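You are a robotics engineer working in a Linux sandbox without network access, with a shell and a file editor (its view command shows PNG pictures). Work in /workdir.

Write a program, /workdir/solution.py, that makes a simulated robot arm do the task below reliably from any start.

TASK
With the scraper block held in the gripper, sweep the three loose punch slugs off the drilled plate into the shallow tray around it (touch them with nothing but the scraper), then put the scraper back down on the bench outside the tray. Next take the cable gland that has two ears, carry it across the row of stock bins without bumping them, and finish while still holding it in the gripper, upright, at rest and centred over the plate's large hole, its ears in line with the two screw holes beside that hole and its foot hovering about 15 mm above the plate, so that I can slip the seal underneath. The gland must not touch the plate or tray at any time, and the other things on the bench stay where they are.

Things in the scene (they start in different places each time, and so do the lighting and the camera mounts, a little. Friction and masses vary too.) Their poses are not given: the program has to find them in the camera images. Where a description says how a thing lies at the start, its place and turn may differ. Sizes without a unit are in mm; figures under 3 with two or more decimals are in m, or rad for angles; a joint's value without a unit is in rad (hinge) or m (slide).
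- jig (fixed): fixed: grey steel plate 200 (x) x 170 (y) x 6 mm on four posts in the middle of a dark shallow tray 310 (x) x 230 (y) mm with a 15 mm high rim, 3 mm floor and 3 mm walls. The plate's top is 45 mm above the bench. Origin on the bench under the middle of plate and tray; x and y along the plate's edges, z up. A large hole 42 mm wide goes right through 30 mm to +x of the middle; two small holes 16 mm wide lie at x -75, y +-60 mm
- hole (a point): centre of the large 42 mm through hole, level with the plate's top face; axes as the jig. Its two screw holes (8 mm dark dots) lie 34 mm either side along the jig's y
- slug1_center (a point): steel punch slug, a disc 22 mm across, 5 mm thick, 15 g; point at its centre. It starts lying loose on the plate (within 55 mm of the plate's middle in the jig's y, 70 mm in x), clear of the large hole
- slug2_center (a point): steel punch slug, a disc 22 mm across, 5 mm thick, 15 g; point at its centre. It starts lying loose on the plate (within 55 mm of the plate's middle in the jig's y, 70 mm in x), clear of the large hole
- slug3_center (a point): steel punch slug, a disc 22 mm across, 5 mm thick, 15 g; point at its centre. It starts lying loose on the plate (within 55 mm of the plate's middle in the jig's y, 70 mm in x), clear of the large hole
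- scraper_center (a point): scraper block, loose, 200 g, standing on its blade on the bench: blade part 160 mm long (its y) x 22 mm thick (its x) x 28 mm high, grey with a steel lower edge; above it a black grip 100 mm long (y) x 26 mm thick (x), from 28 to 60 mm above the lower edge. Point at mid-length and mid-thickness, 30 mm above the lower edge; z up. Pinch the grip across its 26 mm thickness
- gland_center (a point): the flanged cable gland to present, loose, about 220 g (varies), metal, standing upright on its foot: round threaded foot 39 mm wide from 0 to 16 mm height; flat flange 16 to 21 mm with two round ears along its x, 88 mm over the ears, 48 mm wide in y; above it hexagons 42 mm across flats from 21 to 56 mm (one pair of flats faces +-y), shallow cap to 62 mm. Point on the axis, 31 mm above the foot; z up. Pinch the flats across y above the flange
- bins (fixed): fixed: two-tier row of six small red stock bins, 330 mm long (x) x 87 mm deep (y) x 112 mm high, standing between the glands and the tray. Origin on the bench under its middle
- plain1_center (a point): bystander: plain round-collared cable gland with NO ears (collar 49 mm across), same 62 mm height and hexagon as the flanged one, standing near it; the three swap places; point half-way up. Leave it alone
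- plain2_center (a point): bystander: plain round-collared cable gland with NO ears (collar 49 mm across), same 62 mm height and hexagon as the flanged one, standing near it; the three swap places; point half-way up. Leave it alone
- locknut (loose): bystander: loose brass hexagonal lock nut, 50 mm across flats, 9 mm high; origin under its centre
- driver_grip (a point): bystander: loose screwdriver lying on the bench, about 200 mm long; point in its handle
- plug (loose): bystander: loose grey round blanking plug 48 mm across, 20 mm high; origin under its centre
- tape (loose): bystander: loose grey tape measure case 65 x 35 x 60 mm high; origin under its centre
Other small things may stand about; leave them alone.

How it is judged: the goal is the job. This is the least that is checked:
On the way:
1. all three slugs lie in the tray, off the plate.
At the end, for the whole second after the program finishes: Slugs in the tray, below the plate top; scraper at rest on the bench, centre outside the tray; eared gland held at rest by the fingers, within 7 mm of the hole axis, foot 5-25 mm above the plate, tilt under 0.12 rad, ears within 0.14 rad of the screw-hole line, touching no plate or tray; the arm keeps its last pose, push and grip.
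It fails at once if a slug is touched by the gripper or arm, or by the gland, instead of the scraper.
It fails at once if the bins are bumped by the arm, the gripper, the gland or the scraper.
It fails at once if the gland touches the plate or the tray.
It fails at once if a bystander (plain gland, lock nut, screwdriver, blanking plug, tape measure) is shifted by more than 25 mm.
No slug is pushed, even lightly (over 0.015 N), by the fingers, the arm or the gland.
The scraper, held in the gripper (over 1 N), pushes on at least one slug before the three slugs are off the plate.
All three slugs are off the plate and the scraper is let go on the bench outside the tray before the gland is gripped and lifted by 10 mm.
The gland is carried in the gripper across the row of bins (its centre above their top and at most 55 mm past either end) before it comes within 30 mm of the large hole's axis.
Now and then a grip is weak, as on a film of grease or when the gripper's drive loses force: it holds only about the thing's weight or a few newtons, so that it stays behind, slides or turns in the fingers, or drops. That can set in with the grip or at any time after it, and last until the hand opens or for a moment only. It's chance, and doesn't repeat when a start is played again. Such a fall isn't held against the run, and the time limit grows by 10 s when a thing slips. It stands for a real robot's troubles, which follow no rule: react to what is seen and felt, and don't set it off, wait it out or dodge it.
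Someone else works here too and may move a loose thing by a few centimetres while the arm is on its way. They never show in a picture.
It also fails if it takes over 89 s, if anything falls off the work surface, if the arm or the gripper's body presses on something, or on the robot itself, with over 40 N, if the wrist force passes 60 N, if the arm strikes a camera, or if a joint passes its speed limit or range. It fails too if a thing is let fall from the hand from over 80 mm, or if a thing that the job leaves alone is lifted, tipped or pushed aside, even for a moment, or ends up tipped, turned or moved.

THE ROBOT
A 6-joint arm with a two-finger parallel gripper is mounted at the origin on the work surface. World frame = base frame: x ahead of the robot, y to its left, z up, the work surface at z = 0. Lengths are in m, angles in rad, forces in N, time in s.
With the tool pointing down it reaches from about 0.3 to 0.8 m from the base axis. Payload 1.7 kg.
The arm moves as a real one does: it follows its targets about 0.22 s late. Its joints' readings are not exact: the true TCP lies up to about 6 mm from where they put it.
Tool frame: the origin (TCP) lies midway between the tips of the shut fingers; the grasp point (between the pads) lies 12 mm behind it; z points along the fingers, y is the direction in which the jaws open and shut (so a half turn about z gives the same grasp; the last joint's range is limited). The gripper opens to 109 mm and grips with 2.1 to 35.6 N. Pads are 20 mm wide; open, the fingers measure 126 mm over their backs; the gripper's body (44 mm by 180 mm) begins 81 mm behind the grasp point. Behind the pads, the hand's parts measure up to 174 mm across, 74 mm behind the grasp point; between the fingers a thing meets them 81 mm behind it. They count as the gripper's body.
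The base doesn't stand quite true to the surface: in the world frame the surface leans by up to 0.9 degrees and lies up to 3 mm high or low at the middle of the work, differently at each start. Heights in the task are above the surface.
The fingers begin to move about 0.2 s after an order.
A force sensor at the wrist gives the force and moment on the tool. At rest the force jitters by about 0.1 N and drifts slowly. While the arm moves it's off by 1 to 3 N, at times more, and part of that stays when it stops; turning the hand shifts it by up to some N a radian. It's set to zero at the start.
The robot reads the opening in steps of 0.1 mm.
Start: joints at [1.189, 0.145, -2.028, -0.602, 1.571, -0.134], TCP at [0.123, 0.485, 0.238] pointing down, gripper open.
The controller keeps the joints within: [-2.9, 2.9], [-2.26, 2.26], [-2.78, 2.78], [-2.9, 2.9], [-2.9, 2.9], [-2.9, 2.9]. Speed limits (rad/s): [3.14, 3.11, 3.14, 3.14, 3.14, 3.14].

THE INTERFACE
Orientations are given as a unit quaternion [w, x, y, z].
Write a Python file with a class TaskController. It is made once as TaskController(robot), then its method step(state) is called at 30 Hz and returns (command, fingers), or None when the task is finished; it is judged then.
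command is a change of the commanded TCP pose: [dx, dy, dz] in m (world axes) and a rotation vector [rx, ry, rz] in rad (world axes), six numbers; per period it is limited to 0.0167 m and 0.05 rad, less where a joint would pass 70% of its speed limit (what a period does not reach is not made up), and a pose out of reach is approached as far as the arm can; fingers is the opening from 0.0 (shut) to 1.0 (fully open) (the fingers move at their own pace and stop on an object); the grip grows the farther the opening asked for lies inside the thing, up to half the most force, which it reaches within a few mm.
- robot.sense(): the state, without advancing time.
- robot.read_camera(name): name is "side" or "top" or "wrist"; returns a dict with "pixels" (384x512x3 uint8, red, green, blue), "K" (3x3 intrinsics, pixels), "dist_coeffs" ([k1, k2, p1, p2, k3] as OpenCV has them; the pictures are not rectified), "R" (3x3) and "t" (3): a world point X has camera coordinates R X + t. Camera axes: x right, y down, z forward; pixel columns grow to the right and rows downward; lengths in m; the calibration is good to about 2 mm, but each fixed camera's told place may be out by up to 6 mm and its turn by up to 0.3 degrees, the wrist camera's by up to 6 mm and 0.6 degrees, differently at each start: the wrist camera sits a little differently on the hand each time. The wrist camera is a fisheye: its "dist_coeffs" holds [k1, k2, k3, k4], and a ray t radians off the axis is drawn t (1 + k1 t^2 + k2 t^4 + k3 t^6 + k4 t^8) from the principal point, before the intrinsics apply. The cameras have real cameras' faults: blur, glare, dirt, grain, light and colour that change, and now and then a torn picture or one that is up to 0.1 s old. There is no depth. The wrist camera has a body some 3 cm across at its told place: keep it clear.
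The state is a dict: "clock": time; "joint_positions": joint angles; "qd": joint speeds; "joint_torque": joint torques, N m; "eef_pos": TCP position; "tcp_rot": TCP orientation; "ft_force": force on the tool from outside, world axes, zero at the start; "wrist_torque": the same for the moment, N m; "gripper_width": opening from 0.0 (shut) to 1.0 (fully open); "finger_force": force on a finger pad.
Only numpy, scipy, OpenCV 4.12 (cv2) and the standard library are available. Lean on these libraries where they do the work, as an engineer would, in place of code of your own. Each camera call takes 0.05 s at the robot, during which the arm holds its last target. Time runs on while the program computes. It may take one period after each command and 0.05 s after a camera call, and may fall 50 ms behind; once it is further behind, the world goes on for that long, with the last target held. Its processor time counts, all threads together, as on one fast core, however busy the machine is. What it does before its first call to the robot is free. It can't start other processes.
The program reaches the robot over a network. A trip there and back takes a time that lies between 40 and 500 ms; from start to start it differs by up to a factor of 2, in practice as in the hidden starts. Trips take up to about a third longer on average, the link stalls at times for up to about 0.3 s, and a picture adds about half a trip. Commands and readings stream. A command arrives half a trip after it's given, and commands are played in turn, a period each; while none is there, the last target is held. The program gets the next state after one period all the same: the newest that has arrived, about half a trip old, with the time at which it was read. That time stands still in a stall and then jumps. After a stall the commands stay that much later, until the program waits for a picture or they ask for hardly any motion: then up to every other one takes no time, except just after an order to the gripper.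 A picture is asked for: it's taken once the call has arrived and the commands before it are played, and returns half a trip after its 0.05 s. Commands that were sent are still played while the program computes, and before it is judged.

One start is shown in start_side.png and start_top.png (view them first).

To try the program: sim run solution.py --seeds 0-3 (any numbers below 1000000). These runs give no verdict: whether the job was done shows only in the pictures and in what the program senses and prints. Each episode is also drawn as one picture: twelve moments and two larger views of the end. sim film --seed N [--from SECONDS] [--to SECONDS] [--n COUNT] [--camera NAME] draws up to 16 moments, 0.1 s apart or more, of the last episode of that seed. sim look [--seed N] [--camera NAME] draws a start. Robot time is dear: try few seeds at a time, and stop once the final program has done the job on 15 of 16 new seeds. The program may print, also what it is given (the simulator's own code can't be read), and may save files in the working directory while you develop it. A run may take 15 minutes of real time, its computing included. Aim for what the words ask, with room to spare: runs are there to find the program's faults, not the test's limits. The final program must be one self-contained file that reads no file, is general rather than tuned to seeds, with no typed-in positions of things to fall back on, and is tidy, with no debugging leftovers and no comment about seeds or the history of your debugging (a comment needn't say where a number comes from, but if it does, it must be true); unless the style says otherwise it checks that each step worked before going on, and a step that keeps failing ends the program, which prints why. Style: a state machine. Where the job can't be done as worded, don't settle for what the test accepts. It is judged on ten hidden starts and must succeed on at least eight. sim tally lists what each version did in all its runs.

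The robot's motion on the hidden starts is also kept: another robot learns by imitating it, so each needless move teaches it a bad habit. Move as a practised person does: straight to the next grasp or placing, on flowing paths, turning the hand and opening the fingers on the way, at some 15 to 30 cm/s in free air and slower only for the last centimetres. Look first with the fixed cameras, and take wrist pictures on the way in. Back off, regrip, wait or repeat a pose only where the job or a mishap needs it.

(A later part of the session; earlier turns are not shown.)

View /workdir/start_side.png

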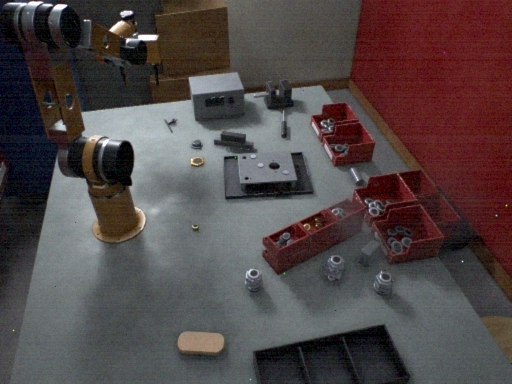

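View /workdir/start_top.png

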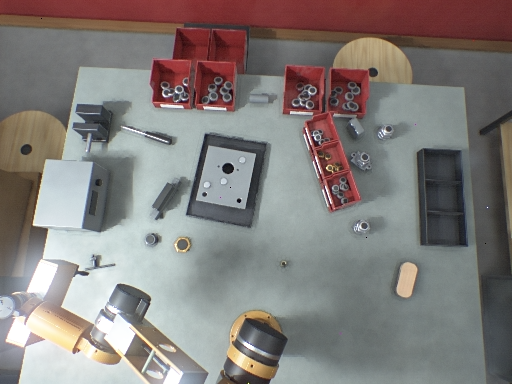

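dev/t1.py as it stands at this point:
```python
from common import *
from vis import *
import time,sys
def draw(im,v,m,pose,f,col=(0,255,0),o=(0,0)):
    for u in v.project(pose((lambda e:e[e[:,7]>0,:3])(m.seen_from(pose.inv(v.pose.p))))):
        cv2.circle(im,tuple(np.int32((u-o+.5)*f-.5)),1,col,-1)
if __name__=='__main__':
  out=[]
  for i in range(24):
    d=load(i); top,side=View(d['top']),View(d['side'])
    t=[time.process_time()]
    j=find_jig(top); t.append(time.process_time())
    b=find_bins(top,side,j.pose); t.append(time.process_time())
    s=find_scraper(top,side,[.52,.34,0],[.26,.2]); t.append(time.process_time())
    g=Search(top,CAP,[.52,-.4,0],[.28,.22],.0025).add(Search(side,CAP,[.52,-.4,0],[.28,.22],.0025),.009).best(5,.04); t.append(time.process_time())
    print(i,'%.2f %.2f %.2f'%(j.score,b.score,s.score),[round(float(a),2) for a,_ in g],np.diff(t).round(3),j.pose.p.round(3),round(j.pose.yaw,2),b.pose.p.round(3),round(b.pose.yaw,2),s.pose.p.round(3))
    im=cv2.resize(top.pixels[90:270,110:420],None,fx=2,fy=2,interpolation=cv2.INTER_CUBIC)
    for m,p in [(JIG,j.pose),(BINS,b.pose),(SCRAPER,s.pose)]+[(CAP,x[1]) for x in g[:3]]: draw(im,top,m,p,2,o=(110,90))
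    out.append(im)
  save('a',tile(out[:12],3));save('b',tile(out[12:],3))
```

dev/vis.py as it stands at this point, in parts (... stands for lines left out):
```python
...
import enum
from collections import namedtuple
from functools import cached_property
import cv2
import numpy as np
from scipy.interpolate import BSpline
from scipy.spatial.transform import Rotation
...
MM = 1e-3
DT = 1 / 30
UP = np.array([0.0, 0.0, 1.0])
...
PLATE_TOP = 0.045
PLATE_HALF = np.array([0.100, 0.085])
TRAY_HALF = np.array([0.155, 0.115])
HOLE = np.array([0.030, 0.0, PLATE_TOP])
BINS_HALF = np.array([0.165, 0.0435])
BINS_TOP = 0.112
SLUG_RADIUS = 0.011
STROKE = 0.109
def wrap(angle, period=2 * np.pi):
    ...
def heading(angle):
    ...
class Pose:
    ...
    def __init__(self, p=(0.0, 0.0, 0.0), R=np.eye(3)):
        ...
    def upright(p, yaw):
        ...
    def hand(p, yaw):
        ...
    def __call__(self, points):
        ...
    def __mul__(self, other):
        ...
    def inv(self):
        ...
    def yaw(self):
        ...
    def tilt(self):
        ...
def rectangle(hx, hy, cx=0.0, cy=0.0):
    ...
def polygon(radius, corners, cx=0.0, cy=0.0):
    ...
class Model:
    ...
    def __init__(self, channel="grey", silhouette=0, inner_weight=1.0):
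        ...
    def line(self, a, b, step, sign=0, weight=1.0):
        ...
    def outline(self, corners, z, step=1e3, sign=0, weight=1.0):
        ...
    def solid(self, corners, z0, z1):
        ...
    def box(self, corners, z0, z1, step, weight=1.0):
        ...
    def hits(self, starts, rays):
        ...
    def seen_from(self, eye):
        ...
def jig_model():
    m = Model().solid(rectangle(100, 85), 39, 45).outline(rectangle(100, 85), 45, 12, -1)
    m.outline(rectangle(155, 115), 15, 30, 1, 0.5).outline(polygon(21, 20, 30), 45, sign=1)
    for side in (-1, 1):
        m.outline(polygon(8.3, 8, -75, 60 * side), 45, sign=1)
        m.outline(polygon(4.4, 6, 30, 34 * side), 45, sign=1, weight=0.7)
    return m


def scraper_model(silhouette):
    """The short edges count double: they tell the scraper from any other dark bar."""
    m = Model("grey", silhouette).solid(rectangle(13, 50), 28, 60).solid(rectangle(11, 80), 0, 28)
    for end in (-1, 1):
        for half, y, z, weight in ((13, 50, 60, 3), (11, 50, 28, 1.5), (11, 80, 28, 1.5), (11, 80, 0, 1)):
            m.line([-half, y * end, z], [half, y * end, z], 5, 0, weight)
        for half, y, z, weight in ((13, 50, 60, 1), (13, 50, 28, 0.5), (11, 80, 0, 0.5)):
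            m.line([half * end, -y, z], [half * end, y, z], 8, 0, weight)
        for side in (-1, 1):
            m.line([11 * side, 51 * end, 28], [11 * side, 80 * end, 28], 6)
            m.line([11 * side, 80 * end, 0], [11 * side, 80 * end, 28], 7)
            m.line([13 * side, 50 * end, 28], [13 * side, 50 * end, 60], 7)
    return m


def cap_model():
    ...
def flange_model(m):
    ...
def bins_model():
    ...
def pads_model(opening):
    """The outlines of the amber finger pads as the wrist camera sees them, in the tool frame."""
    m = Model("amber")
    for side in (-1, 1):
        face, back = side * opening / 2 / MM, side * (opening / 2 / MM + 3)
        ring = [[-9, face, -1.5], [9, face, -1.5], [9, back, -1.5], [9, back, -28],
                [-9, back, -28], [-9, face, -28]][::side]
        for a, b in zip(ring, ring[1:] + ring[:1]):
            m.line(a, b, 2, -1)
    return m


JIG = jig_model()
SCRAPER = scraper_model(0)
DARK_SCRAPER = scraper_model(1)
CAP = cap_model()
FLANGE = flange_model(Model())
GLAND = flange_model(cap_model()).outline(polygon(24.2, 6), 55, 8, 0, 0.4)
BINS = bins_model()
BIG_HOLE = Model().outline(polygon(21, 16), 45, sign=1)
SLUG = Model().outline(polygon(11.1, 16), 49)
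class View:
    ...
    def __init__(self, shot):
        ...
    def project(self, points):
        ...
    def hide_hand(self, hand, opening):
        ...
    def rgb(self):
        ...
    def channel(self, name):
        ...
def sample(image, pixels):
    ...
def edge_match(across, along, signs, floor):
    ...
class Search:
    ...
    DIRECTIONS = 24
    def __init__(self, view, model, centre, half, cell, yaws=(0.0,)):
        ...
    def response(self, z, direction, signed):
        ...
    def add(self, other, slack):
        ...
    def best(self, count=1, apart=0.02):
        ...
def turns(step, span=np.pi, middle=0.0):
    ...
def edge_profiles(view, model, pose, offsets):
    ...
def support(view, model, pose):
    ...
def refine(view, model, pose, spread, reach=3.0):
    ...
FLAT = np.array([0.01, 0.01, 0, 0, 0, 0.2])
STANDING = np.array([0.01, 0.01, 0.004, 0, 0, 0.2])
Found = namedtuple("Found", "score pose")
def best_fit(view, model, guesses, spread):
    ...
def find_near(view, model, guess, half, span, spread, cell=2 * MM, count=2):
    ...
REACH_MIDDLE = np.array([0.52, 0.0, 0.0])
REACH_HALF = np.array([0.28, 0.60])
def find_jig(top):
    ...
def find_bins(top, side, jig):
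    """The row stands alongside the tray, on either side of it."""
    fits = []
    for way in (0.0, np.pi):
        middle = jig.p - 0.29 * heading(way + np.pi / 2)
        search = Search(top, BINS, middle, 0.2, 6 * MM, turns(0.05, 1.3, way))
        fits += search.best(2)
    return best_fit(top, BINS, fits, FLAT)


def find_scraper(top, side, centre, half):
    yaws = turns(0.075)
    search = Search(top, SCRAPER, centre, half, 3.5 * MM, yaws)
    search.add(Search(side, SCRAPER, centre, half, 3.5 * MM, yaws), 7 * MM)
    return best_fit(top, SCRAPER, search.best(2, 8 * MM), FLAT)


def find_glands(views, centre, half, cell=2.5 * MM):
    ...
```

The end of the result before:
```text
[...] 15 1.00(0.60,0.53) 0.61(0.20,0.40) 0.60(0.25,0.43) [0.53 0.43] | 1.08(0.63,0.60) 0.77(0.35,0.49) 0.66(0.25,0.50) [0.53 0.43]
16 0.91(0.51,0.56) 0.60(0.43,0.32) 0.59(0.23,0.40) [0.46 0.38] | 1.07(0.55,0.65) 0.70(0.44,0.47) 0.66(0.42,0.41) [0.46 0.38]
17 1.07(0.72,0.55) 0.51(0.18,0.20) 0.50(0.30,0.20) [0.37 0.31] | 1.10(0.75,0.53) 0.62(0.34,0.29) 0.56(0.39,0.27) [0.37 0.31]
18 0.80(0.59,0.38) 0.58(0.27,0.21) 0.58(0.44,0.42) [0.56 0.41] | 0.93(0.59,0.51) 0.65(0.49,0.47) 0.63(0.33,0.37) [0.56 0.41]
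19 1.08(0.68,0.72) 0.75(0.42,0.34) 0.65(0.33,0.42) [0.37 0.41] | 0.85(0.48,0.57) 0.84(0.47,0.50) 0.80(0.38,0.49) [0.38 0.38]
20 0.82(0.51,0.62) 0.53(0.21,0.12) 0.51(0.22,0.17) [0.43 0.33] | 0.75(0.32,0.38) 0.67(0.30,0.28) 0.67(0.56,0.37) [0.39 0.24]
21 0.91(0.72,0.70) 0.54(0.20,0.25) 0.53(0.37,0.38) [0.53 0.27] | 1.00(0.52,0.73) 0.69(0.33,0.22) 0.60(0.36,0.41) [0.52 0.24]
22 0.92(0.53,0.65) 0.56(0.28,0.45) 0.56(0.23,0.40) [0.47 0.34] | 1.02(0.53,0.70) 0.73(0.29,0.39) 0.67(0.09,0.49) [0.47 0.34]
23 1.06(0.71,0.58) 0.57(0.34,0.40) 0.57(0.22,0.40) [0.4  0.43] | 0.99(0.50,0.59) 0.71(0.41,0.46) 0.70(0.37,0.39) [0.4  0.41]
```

```bash
cd /workdir/dev; python3 - <<'E'
s=open('vis.py').read()
s=s.replace("SCRAPER = scraper_model(0)\nDARK_SCRAPER = scraper_model(1)","SCRAPER = scraper_model()").replace("def scraper_model(silhouette)","def scraper_model()").replace('Model("grey", silhouette).solid','Model().solid')
a=s.index('def find_scraper')
s=s[:a]+'''def footprint_gap(pose, half, points):
    """Distance in plan from points to a rectangle round pose; 0 inside it."""
    return np.linalg.norm(np.maximum(np.abs(pose.inv(points)[..., :2]) - half, 0), axis=-1)


def joint_search(views, model, centre, half, cell, yaws=(0.0,), slack=8 * MM):
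    search = Search(views[0], model, centre, half, cell, yaws)
    for view in views[1:]:
        search.add(Search(view, model, centre, np.add(half, 0), cell, yaws), slack)
    return search


def find_glands(views, bins, centre, half, cell=2.5 * MM):
    """Things with a gland's cap, scored by cap and ears, the likeliest eared gland first."""
    caps = joint_search(views, CAP, centre, half, cell).best(8, 0.04)
    caps = [c for c in caps if footprint_gap(bins, BINS_HALF, c[1].p) > 0.01][:5]
    glands = []
    for score, cap in caps:
        ears = joint_search(views, FLANGE, cap.p, 12 * MM, 2 * MM, turns(0.1), 8 * MM)
        ears.scores[:, np.abs(np.arange(13) - 6) > 2] = -1
        ears.scores[:, :, np.abs(np.arange(13) - 6) > 2] = -1
        e,pose=ears.best()[0]
        glands.append((score,e,pose))
    return glands


def measure_mount(view, hand, opening):
    """The correction to the wrist camera's told place in the tool frame, from the pads."""
    pads = pads_model(opening)
    shifts = np.arange(-9, 9.1, 1.5) * MM
    guesses = [Pose((x, y, 0)) for x in shifts for y in shifts]
    points = pads.points
    scores=[support(view, pads, hand*g) for g in guesses]
    fit = refine(view, pads, hand*guesses[np.argmax(scores)], [0.005, 0.005, 0.005, 0, 0, 0.005], 2.0)
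    return Found(support(view, pads, fit), fit.inv * hand)
'''
open('vis.py','w').write(s)
E
cat > t4.py <<'E'
from t1 import *
out=[];out2=[];ms=[]
for i in range(24):
    d=load(i); top,side=View(d['top']),View(d['side']); j=find_jig(top).pose; b=find_bins(top,side,j)
    t=time.process_time()
    g=find_glands([top,side],b.pose,[.52,-.38,0],[.28,.24]); t=time.process_time()-t
    g.sort(key=lambda x:-x[0]*.4-x[1])
    w=View(d['wrist']); hand=Pose(d['st']['eef_pos'],Rot.from_quat(d['st']['tcp_rot'],scalar_first=True).as_matrix())
    t2=time.process_time();m=measure_mount(w,hand,.109);t2=time.process_time()-t2; ms.append(m.pose.p)
    print(i,'%.2f %.2f'%(t,b.score),['%.2f/%.2f'%x[:2] for x in g],'gap %.3f'%footprint_gap(b.pose,BINS_HALF,g[0][2].p),'| %.3f %.2f'%(t2,m.score),(m.pose.p*1e3).round(1),round(m.pose.yaw,4))
    im=cv2.resize(top.pixels[100:270,260:420],None,fx=3,fy=3,interpolation=cv2.INTER_CUBIC)
    draw(im,top,BINS,b.pose,3,o=(260,100)); draw(im,top,FLANGE,g[0][2],3,o=(260,100)); out.append(im)
    im=cv2.resize(w.pixels[200:250,160:320],None,fx=4,fy=4,interpolation=cv2.INTER_CUBIC); draw(im,w,pads_model(.109),hand*m.pose.inv,4,o=(160,200)); out2.append(im)
save('a',tile([cv2.resize(o,None,fx=.67,fy=.67,interpolation=cv2.INTER_AREA) for o in out],6)); save('b',tile(out2,3)); print(np.mean(ms,0),np.std(ms,0))
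E
python3 t4.py
```

View /workdir/pics/a.png

View /workdir/pics/b.png

```text
0 0.07 0.63 ['1.46/1.03', '1.60/0.67', '1.55/0.62', '1.01/0.58', '0.89/0.54'] gap 0.081 | 0.037 0.25 [ 2.8 -6.6  6. ] 0.0021
1 0.07 0.89 ['1.54/1.08', '1.52/0.47', '1.33/0.53', '0.77/0.48', '0.75/0.42'] gap 0.097 | 0.037 0.28 [3.3 4.6 4.3] -0.0029
2 0.08 0.85 ['1.03/0.67', '1.19/0.61', '0.82/0.70', '0.95/0.53', '0.97/0.47'] gap 0.092 | 0.042 0.28 [10.7 -6.5 -0.9] 0.0017
3 0.08 0.63 ['1.54/0.93', '1.44/0.55', '1.00/0.56', '1.14/0.43', '0.76/0.46'] gap 0.123 | 0.042 0.16 [-0.  -5.6  0.5] -0.001
4 0.08 0.60 ['1.64/1.07', '1.54/0.62', '0.94/0.70', '1.31/0.55', '0.95/0.63'] gap 0.075 | 0.041 0.27 [-6.6  5.4  5.2] -0.001
5 0.08 0.92 ['1.36/0.80', '1.41/0.63', '1.53/0.54', '1.10/0.52', '0.71/0.55'] gap 0.157 | 0.042 0.21 [ 8.4 -9.3  2.1] 0.001
6 0.07 0.81 ['1.19/1.00', '1.36/0.39', '1.02/0.50', '1.09/0.38', '0.78/0.46'] gap 0.071 | 0.040 0.20 [ 1.   6.1 -2.9] 0.0021
7 0.07 0.91 ['1.18/0.81', '1.56/0.54', '1.42/0.55', '0.98/0.60', '0.99/0.56'] gap 0.057 | 0.041 0.22 [-1.9  5.2  1.7] -0.0003
8 0.08 0.70 ['1.35/1.30', '1.31/0.61', '1.52/0.49', '1.08/0.63', '1.03/0.52'] gap 0.147 | 0.040 0.22 [ 2.  -3.3  5.7] 0.0017
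9 0.07 0.58 ['1.47/0.91', '1.41/0.64', '1.40/0.50', '1.02/0.52', '1.05/0.49'] gap 0.090 | 0.037 0.25 [-1.7  2.8  8. ] 0.0003
10 0.07 0.89 ['1.41/0.90', '1.35/0.61', '1.38/0.48', '0.81/0.61', '0.94/0.53'] gap 0.077 | 0.037 0.25 [2.  9.3 3.1] 0.0013
11 0.07 0.81 ['1.44/1.15', '1.68/0.49', '1.17/0.51', '0.74/0.67', '1.38/0.40'] gap 0.137 | 0.038 0.24 [3.5 3.7 4.3] -0.0014
12 0.08 0.90 ['1.37/1.02', '1.35/0.50', '1.36/0.49', '1.06/0.46', '0.81/0.44'] gap 0.292 | 0.038 0.28 [-3.2  6.2  4.1] -0.0016
13 0.08 0.84 ['1.62/1.12', '1.61/0.48', '1.05/0.65', '1.24/0.48', '0.96/0.57'] gap 0.118 | 0.040 0.25 [-1.4  2.1  9.1] -0.0033
14 0.08 0.67 ['1.40/0.56', '0.86/0.78', '1.40/0.56', '1.06/0.64', '0.77/0.60'] gap 0.157 | 0.040 0.28 [1.6 4.2 3.8] 0.0002
15 0.08 0.82 ['1.62/1.11', '1.40/0.50', '0.99/0.61', '1.13/0.55', '1.22/0.48'] gap 0.274 | 0.040 0.17 [-6.4 -5.1 -5.4] 0.0002
16 0.08 0.82 ['1.53/0.99', '1.06/0.66', '1.33/0.53', '1.15/0.53', '0.70/0.37'] gap 0.069 | 0.040 0.19 [-11.7   9.4  -0.7] -0.0
17 0.07 0.79 ['1.40/0.71', '1.08/0.62', '0.96/0.58', '1.08/0.48', '1.00/0.50'] gap 0.110 | 0.038 0.22 [  3.8 -10.1   4.6] 0.0002
18 0.07 0.87 ['1.58/1.37', '1.74/0.56', '1.46/0.55', '1.08/0.59', '0.80/0.42'] gap 0.054 | 0.037 0.20 [-10.7   7.7  -0.8] -0.0011
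19 0.07 0.83 ['1.35/1.10', '1.59/0.56', '0.97/0.78', '1.32/0.57', '0.82/0.49'] gap 0.063 | 0.038 0.29 [0.4 7.9 0.5] -0.0103
20 0.07 0.66 ['1.35/0.94', '1.47/0.49', '1.34/0.50', '0.92/0.40', '0.76/0.44'] gap 0.233 | 0.041 0.32 [-1.3  4.5  4.5] -0.0058
21 0.08 0.73 ['1.52/0.68', '1.46/0.42', '0.90/0.53', '0.79/0.54', '1.01/0.38'] gap 0.060 | 0.040 0.31 [-2.8  4.8  4.8] -0.0017
22 0.07 0.89 ['1.23/1.05', '0.79/0.64', '1.06/0.50', '1.12/0.47', '1.17/0.37'] gap 0.175 | 0.037 0.25 [ 1.3 -6.3  2.4] -0.0012
23 0.07 0.88 ['1.53/0.88', '1.29/0.53', '1.23/0.55', '1.08/0.48', '0.92/0.48'] gap 0.071 | 0.038 0.30 [ 8.2  1.1 -3.3] -0.0041
[4.76855001e-05 1.34121853e-03 2.52463559e-03] [0.00530167 0.00604807 0.00350418]
```

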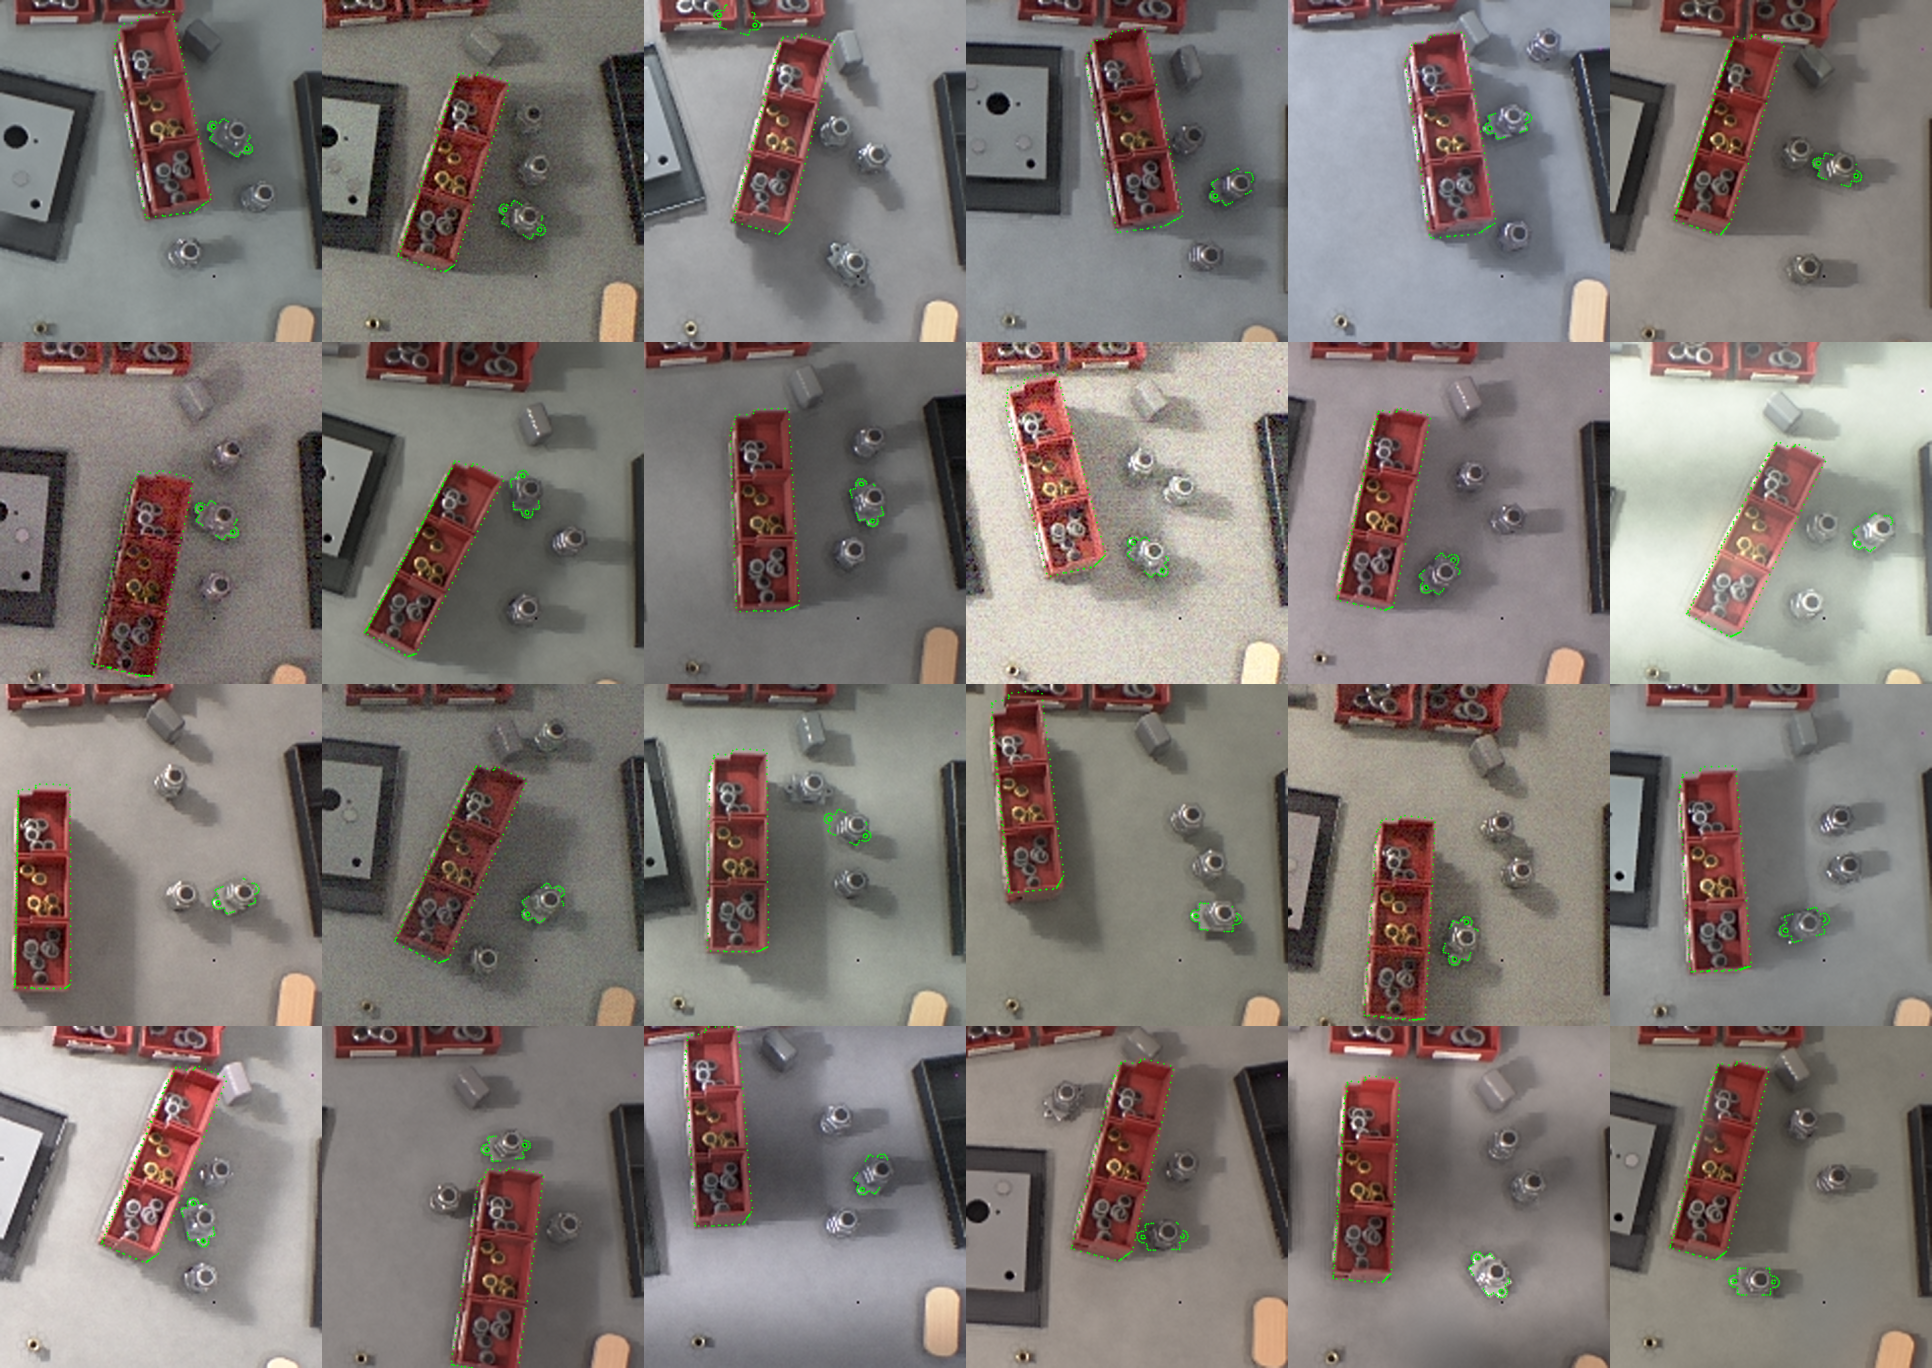

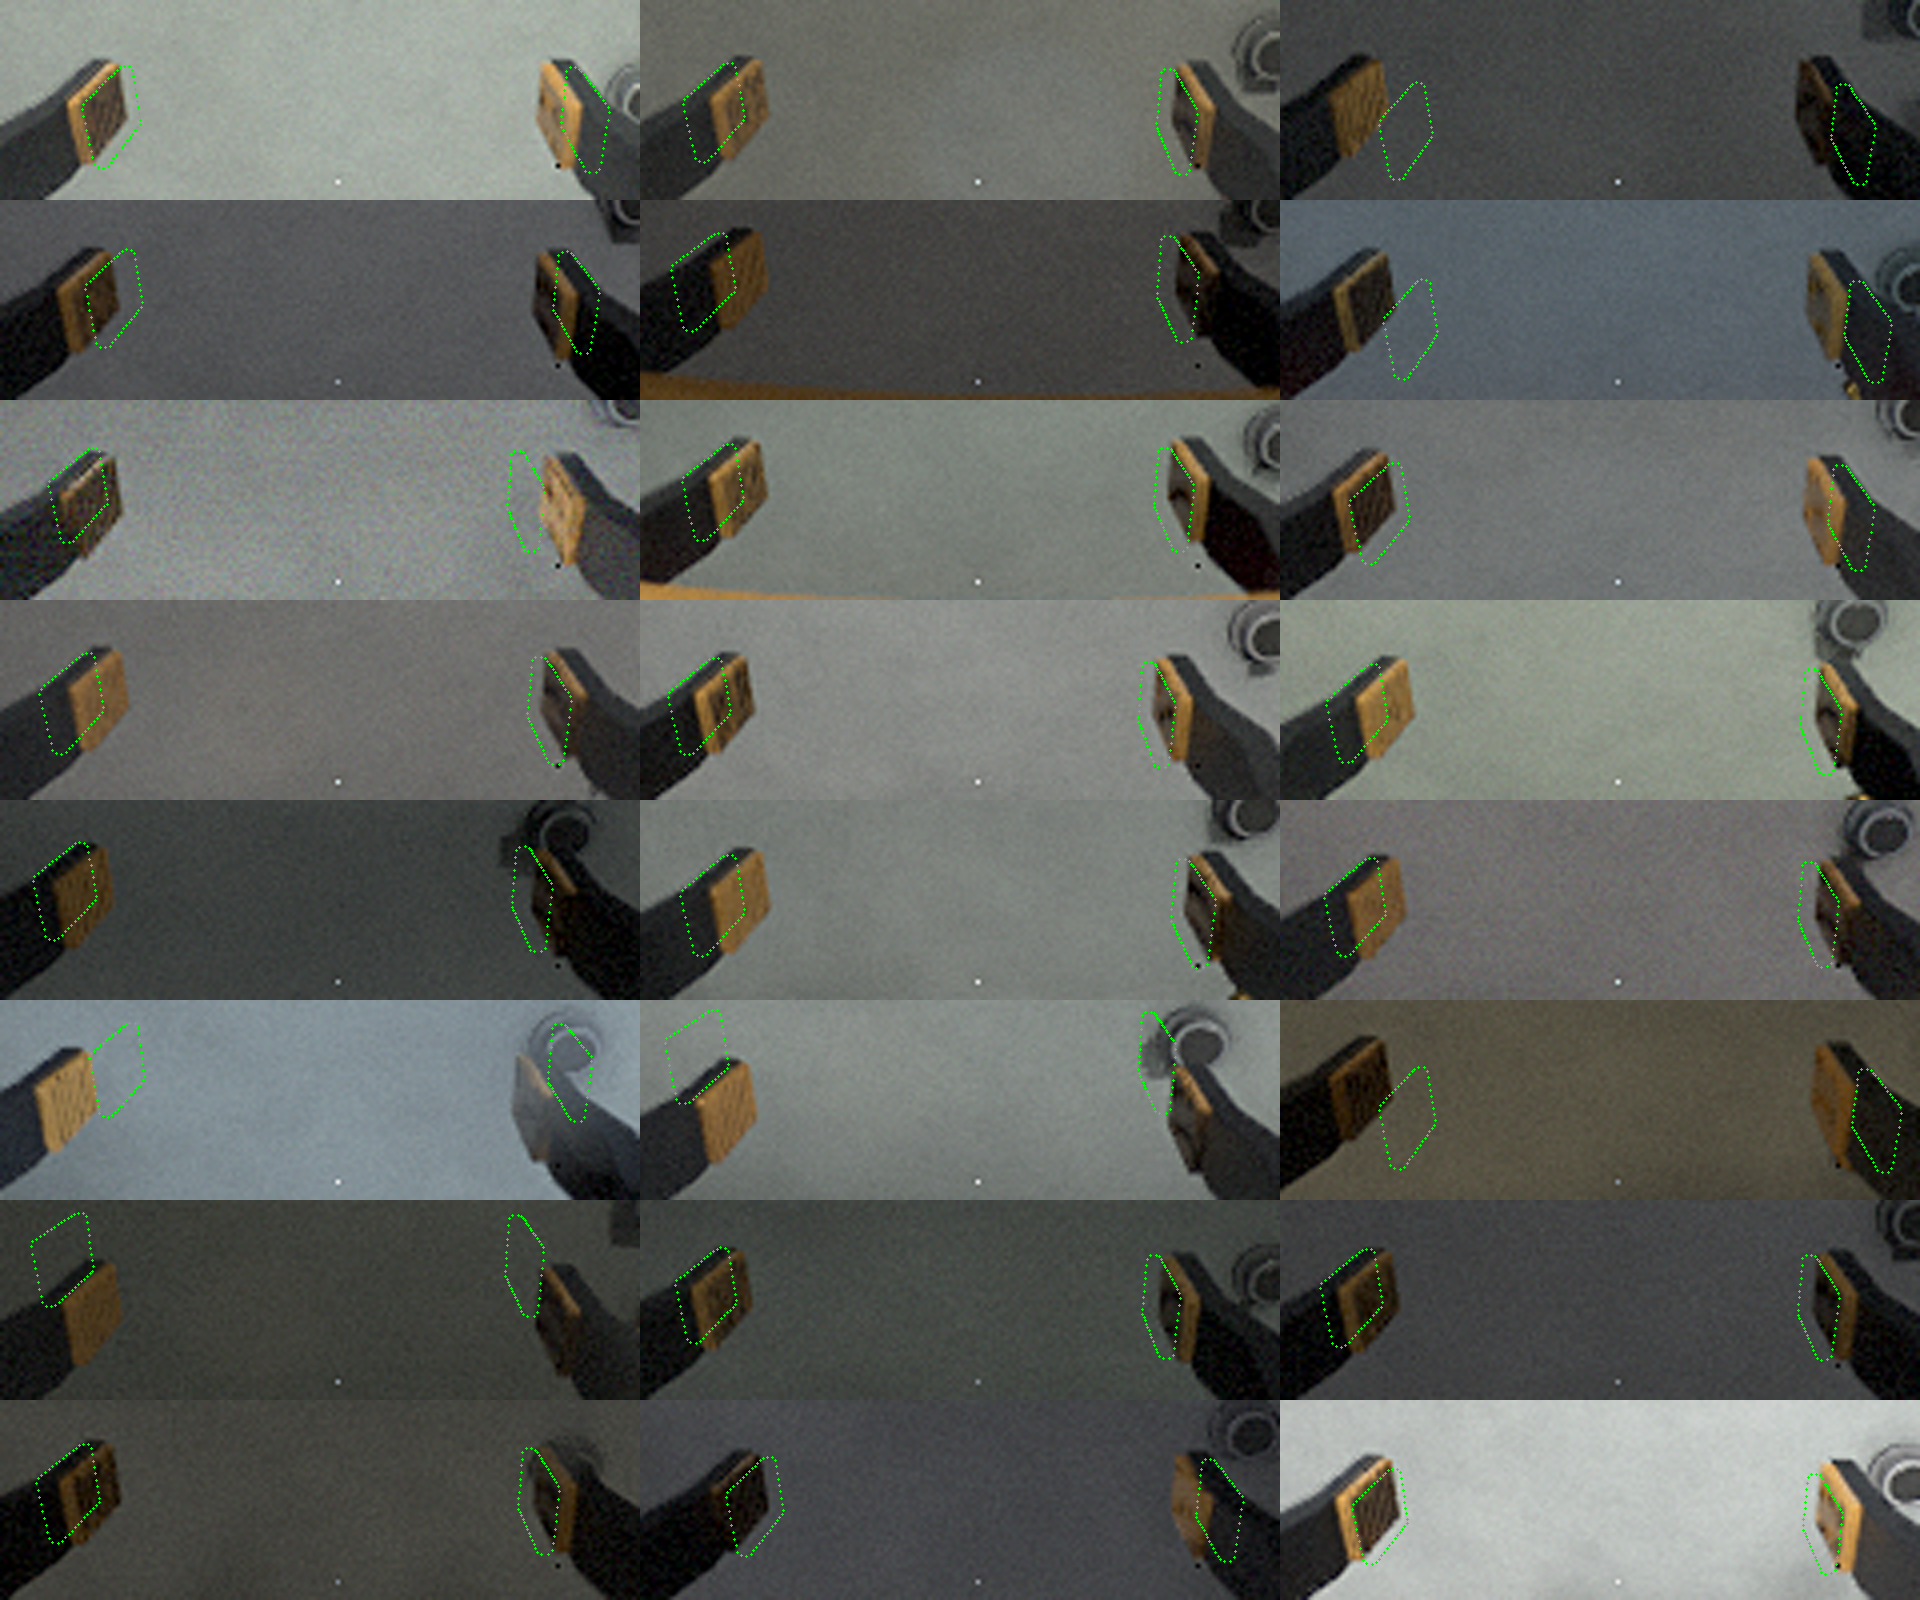

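```bash
cd /workdir/dev; python3 - <<'E'
s=open('vis.py').read()
s=s.replace("[-9, face, -28]][::side]","[-9, face, -28]][::-side]")
a=s.index('def find_glands'); b=s.index('def measure_mount')
s=s[:a]+'''def find_glands(views, centre, half):
    """Things with a gland's cap, the likeliest eared gland first."""
    glands, yaws = [], turns(0.1)
    red = views[0].channel("red")[0]
    for _, cap in joint_search(views, CAP, centre, half, 2.7 * MM, slack=11 * MM).best(14, 0.035):
        around = views[0].project(cap(np.c_[polygon(0.028, 12), np.full(12, 0.03)]))
        if np.median(sample(red, around[None])) > np.median(red[::4, ::4]) + 0.06:
            continue  # stock in a red bin
        scores = 0
        for view in views:
            score, place = Search(view, CAP, cap.p, 18 * MM, 1.2 * MM).best()[0]
            ears = Search(view, FLANGE, place.p, 1.5 * MM, 1.5 * MM, yaws)
            scores += 0.4 * score + ears.scores.max((1, 2))
        glands.append(Found(scores.max() / len(views), Pose.upright(cap.p, yaws[scores.argmax()])))
        if len(glands) == 5:
            break
    return sorted(glands, key=lambda f: -f.score)


'''+s[b:]
s=s.replace("search = Search(top, BINS, middle, 0.2, 6 * MM, turns(0.05, 1.3, way))","search = joint_search([top, side], BINS, middle, 0.22, 6 * MM, turns(0.05, 1.3, way))")
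s=s.replace("fits += search.best(2)\n    return best_fit(top, BINS, fits, FLAT)","fits += search.best()\n    return best_fit(top, BINS, [max(fits, key=lambda f: f[0])], FLAT)")
open('vis.py','w').write(s)
s=open('t4.py').read()
s=s.replace("b.pose,[.52,-.38,0],[.28,.24]","[.52,-.3,0],[.28,.32]").replace("    g.sort(key=lambda x:-x[0]*.4-x[1])\n","").replace("'%.2f/%.2f'%x[:2]","'%.2f'%x[0]").replace("g[0][2]","g[0][1]")
open('t4.py','w').write(s)
E
python3 t4.py
```

View /workdir/pics/a.png

View /workdir/pics/b.png

```text
0 0.08 0.63 ['0.85', '0.60', '0.60', '0.32', '0.28'] gap 0.082 | 0.040 0.92 [ 2.9 -1.1  3.3] 0.0046
1 0.08 0.89 ['0.90', '0.50', '0.50', '0.39', '0.38'] gap 0.100 | 0.042 0.86 [ 3.8 -0.5  0.3] -0.0034
2 0.08 0.85 ['0.75', '0.53', '0.49', '0.40', '0.36'] gap 0.124 | 0.037 0.90 [1.7 4.3 2.5] 0.0045
3 0.08 0.63 ['0.77', '0.50', '0.49', '0.43', '0.35'] gap 0.123 | 0.039 0.93 [-1.   0.3  4.8] 0.002
4 0.08 0.60 ['0.86', '0.55', '0.50', '0.47', '0.41'] gap 0.075 | 0.039 0.91 [-4.9 -1.1 -1.3] -0.0008
5 0.08 0.92 ['0.71', '0.56', '0.45', '0.38', '0.32'] gap 0.158 | 0.036 0.93 [-0.4  2.1  3.5] 0.0047
6 0.08 0.81 ['0.75', '0.42', '0.37', '0.33', '0.29'] gap 0.070 | 0.039 0.88 [ 0.1 -1.   5.1] -0.0008
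7 0.08 0.91 ['0.65', '0.56', '0.54', '0.49', '0.29'] gap 0.055 | 0.040 0.91 [-1.9  0.3 -2.2] 0.003
8 0.07 0.70 ['0.93', '0.52', '0.51', '0.49', '0.32'] gap 0.148 | 0.035 0.94 [0.6 2.6 3.1] -0.0054
9 0.07 0.59 ['0.81', '0.52', '0.50', '0.46', '0.37'] gap 0.092 | 0.035 0.88 [-0.8 -2.1  2.9] 0.003
10 0.07 0.84 ['0.81', '0.55', '0.43', '0.41', '0.27'] gap 0.078 | 0.037 0.93 [ 2.5  4.5 -0.6] 0.004
11 0.07 0.81 ['0.89', '0.50', '0.44', '0.44', '0.36'] gap 0.141 | 0.036 0.91 [ 4.1 -1.6 -0.7] -0.0018
12 0.07 0.90 ['0.75', '0.49', '0.47', '0.42', '0.27'] gap 0.293 | 0.037 0.91 [-2.6  1.   5.1] 0.003
13 0.07 0.84 ['0.89', '0.55', '0.46', '0.45', '0.32'] gap 0.119 | 0.041 0.92 [-0.8 -2.8  4.3] 0.0006
14 0.08 0.67 ['0.55', '0.52', '0.49', '0.46', '0.27'] gap 0.090 | 0.041 0.91 [ 1.7 -0.9  2.6] 0.0028
15 0.07 0.81 ['0.84', '0.47', '0.46', '0.33', '0.29'] gap 0.271 | 0.037 0.75 [-1.5  5.9  5.7] 0.0011
16 0.07 0.82 ['0.81', '0.53', '0.47', '0.35', '0.25'] gap 0.069 | 0.035 0.87 [2.3 1.4 4.4] 0.0016
17 0.07 0.79 ['0.66', '0.46', '0.40', '0.36', '0.34'] gap 0.107 | 0.036 0.91 [-4.1  1.6  5.2] -0.0095
18 0.08 0.87 ['0.96', '0.63', '0.54', '0.31', '0.23'] gap 0.055 | 0.043 0.88 [ 3.1 -0.5  5. ] -0.0036
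19 0.07 0.80 ['0.78', '0.54', '0.51', '0.51', '0.29'] gap 0.060 | 0.036 0.91 [0.5 3.5 1.8] -0.0057
20 0.08 0.66 ['0.77', '0.52', '0.49', '0.49', '0.28'] gap 0.237 | 0.041 0.93 [-1.1  0.3  5. ] 0.0034
21 0.07 0.73 ['0.54', '0.48', '0.39', '0.38', '0.35'] gap 0.060 | 0.044 0.90 [-2.4  0.2  3.3] -0.0004
22 0.07 0.89 ['0.83', '0.40', '0.38', '0.38', '0.20'] gap 0.174 | 0.037 0.90 [ 1.6 -0.1 -1.1] 0.0007
23 0.07 0.88 ['0.74', '0.54', '0.50', '0.48', '0.38'] gap 0.073 | 0.037 0.93 [ 0.7 -0.1  6.8] -0.0032
[0.00017055 0.00068163 0.00286186] [0.00235394 0.00215748 0.00248912]
```

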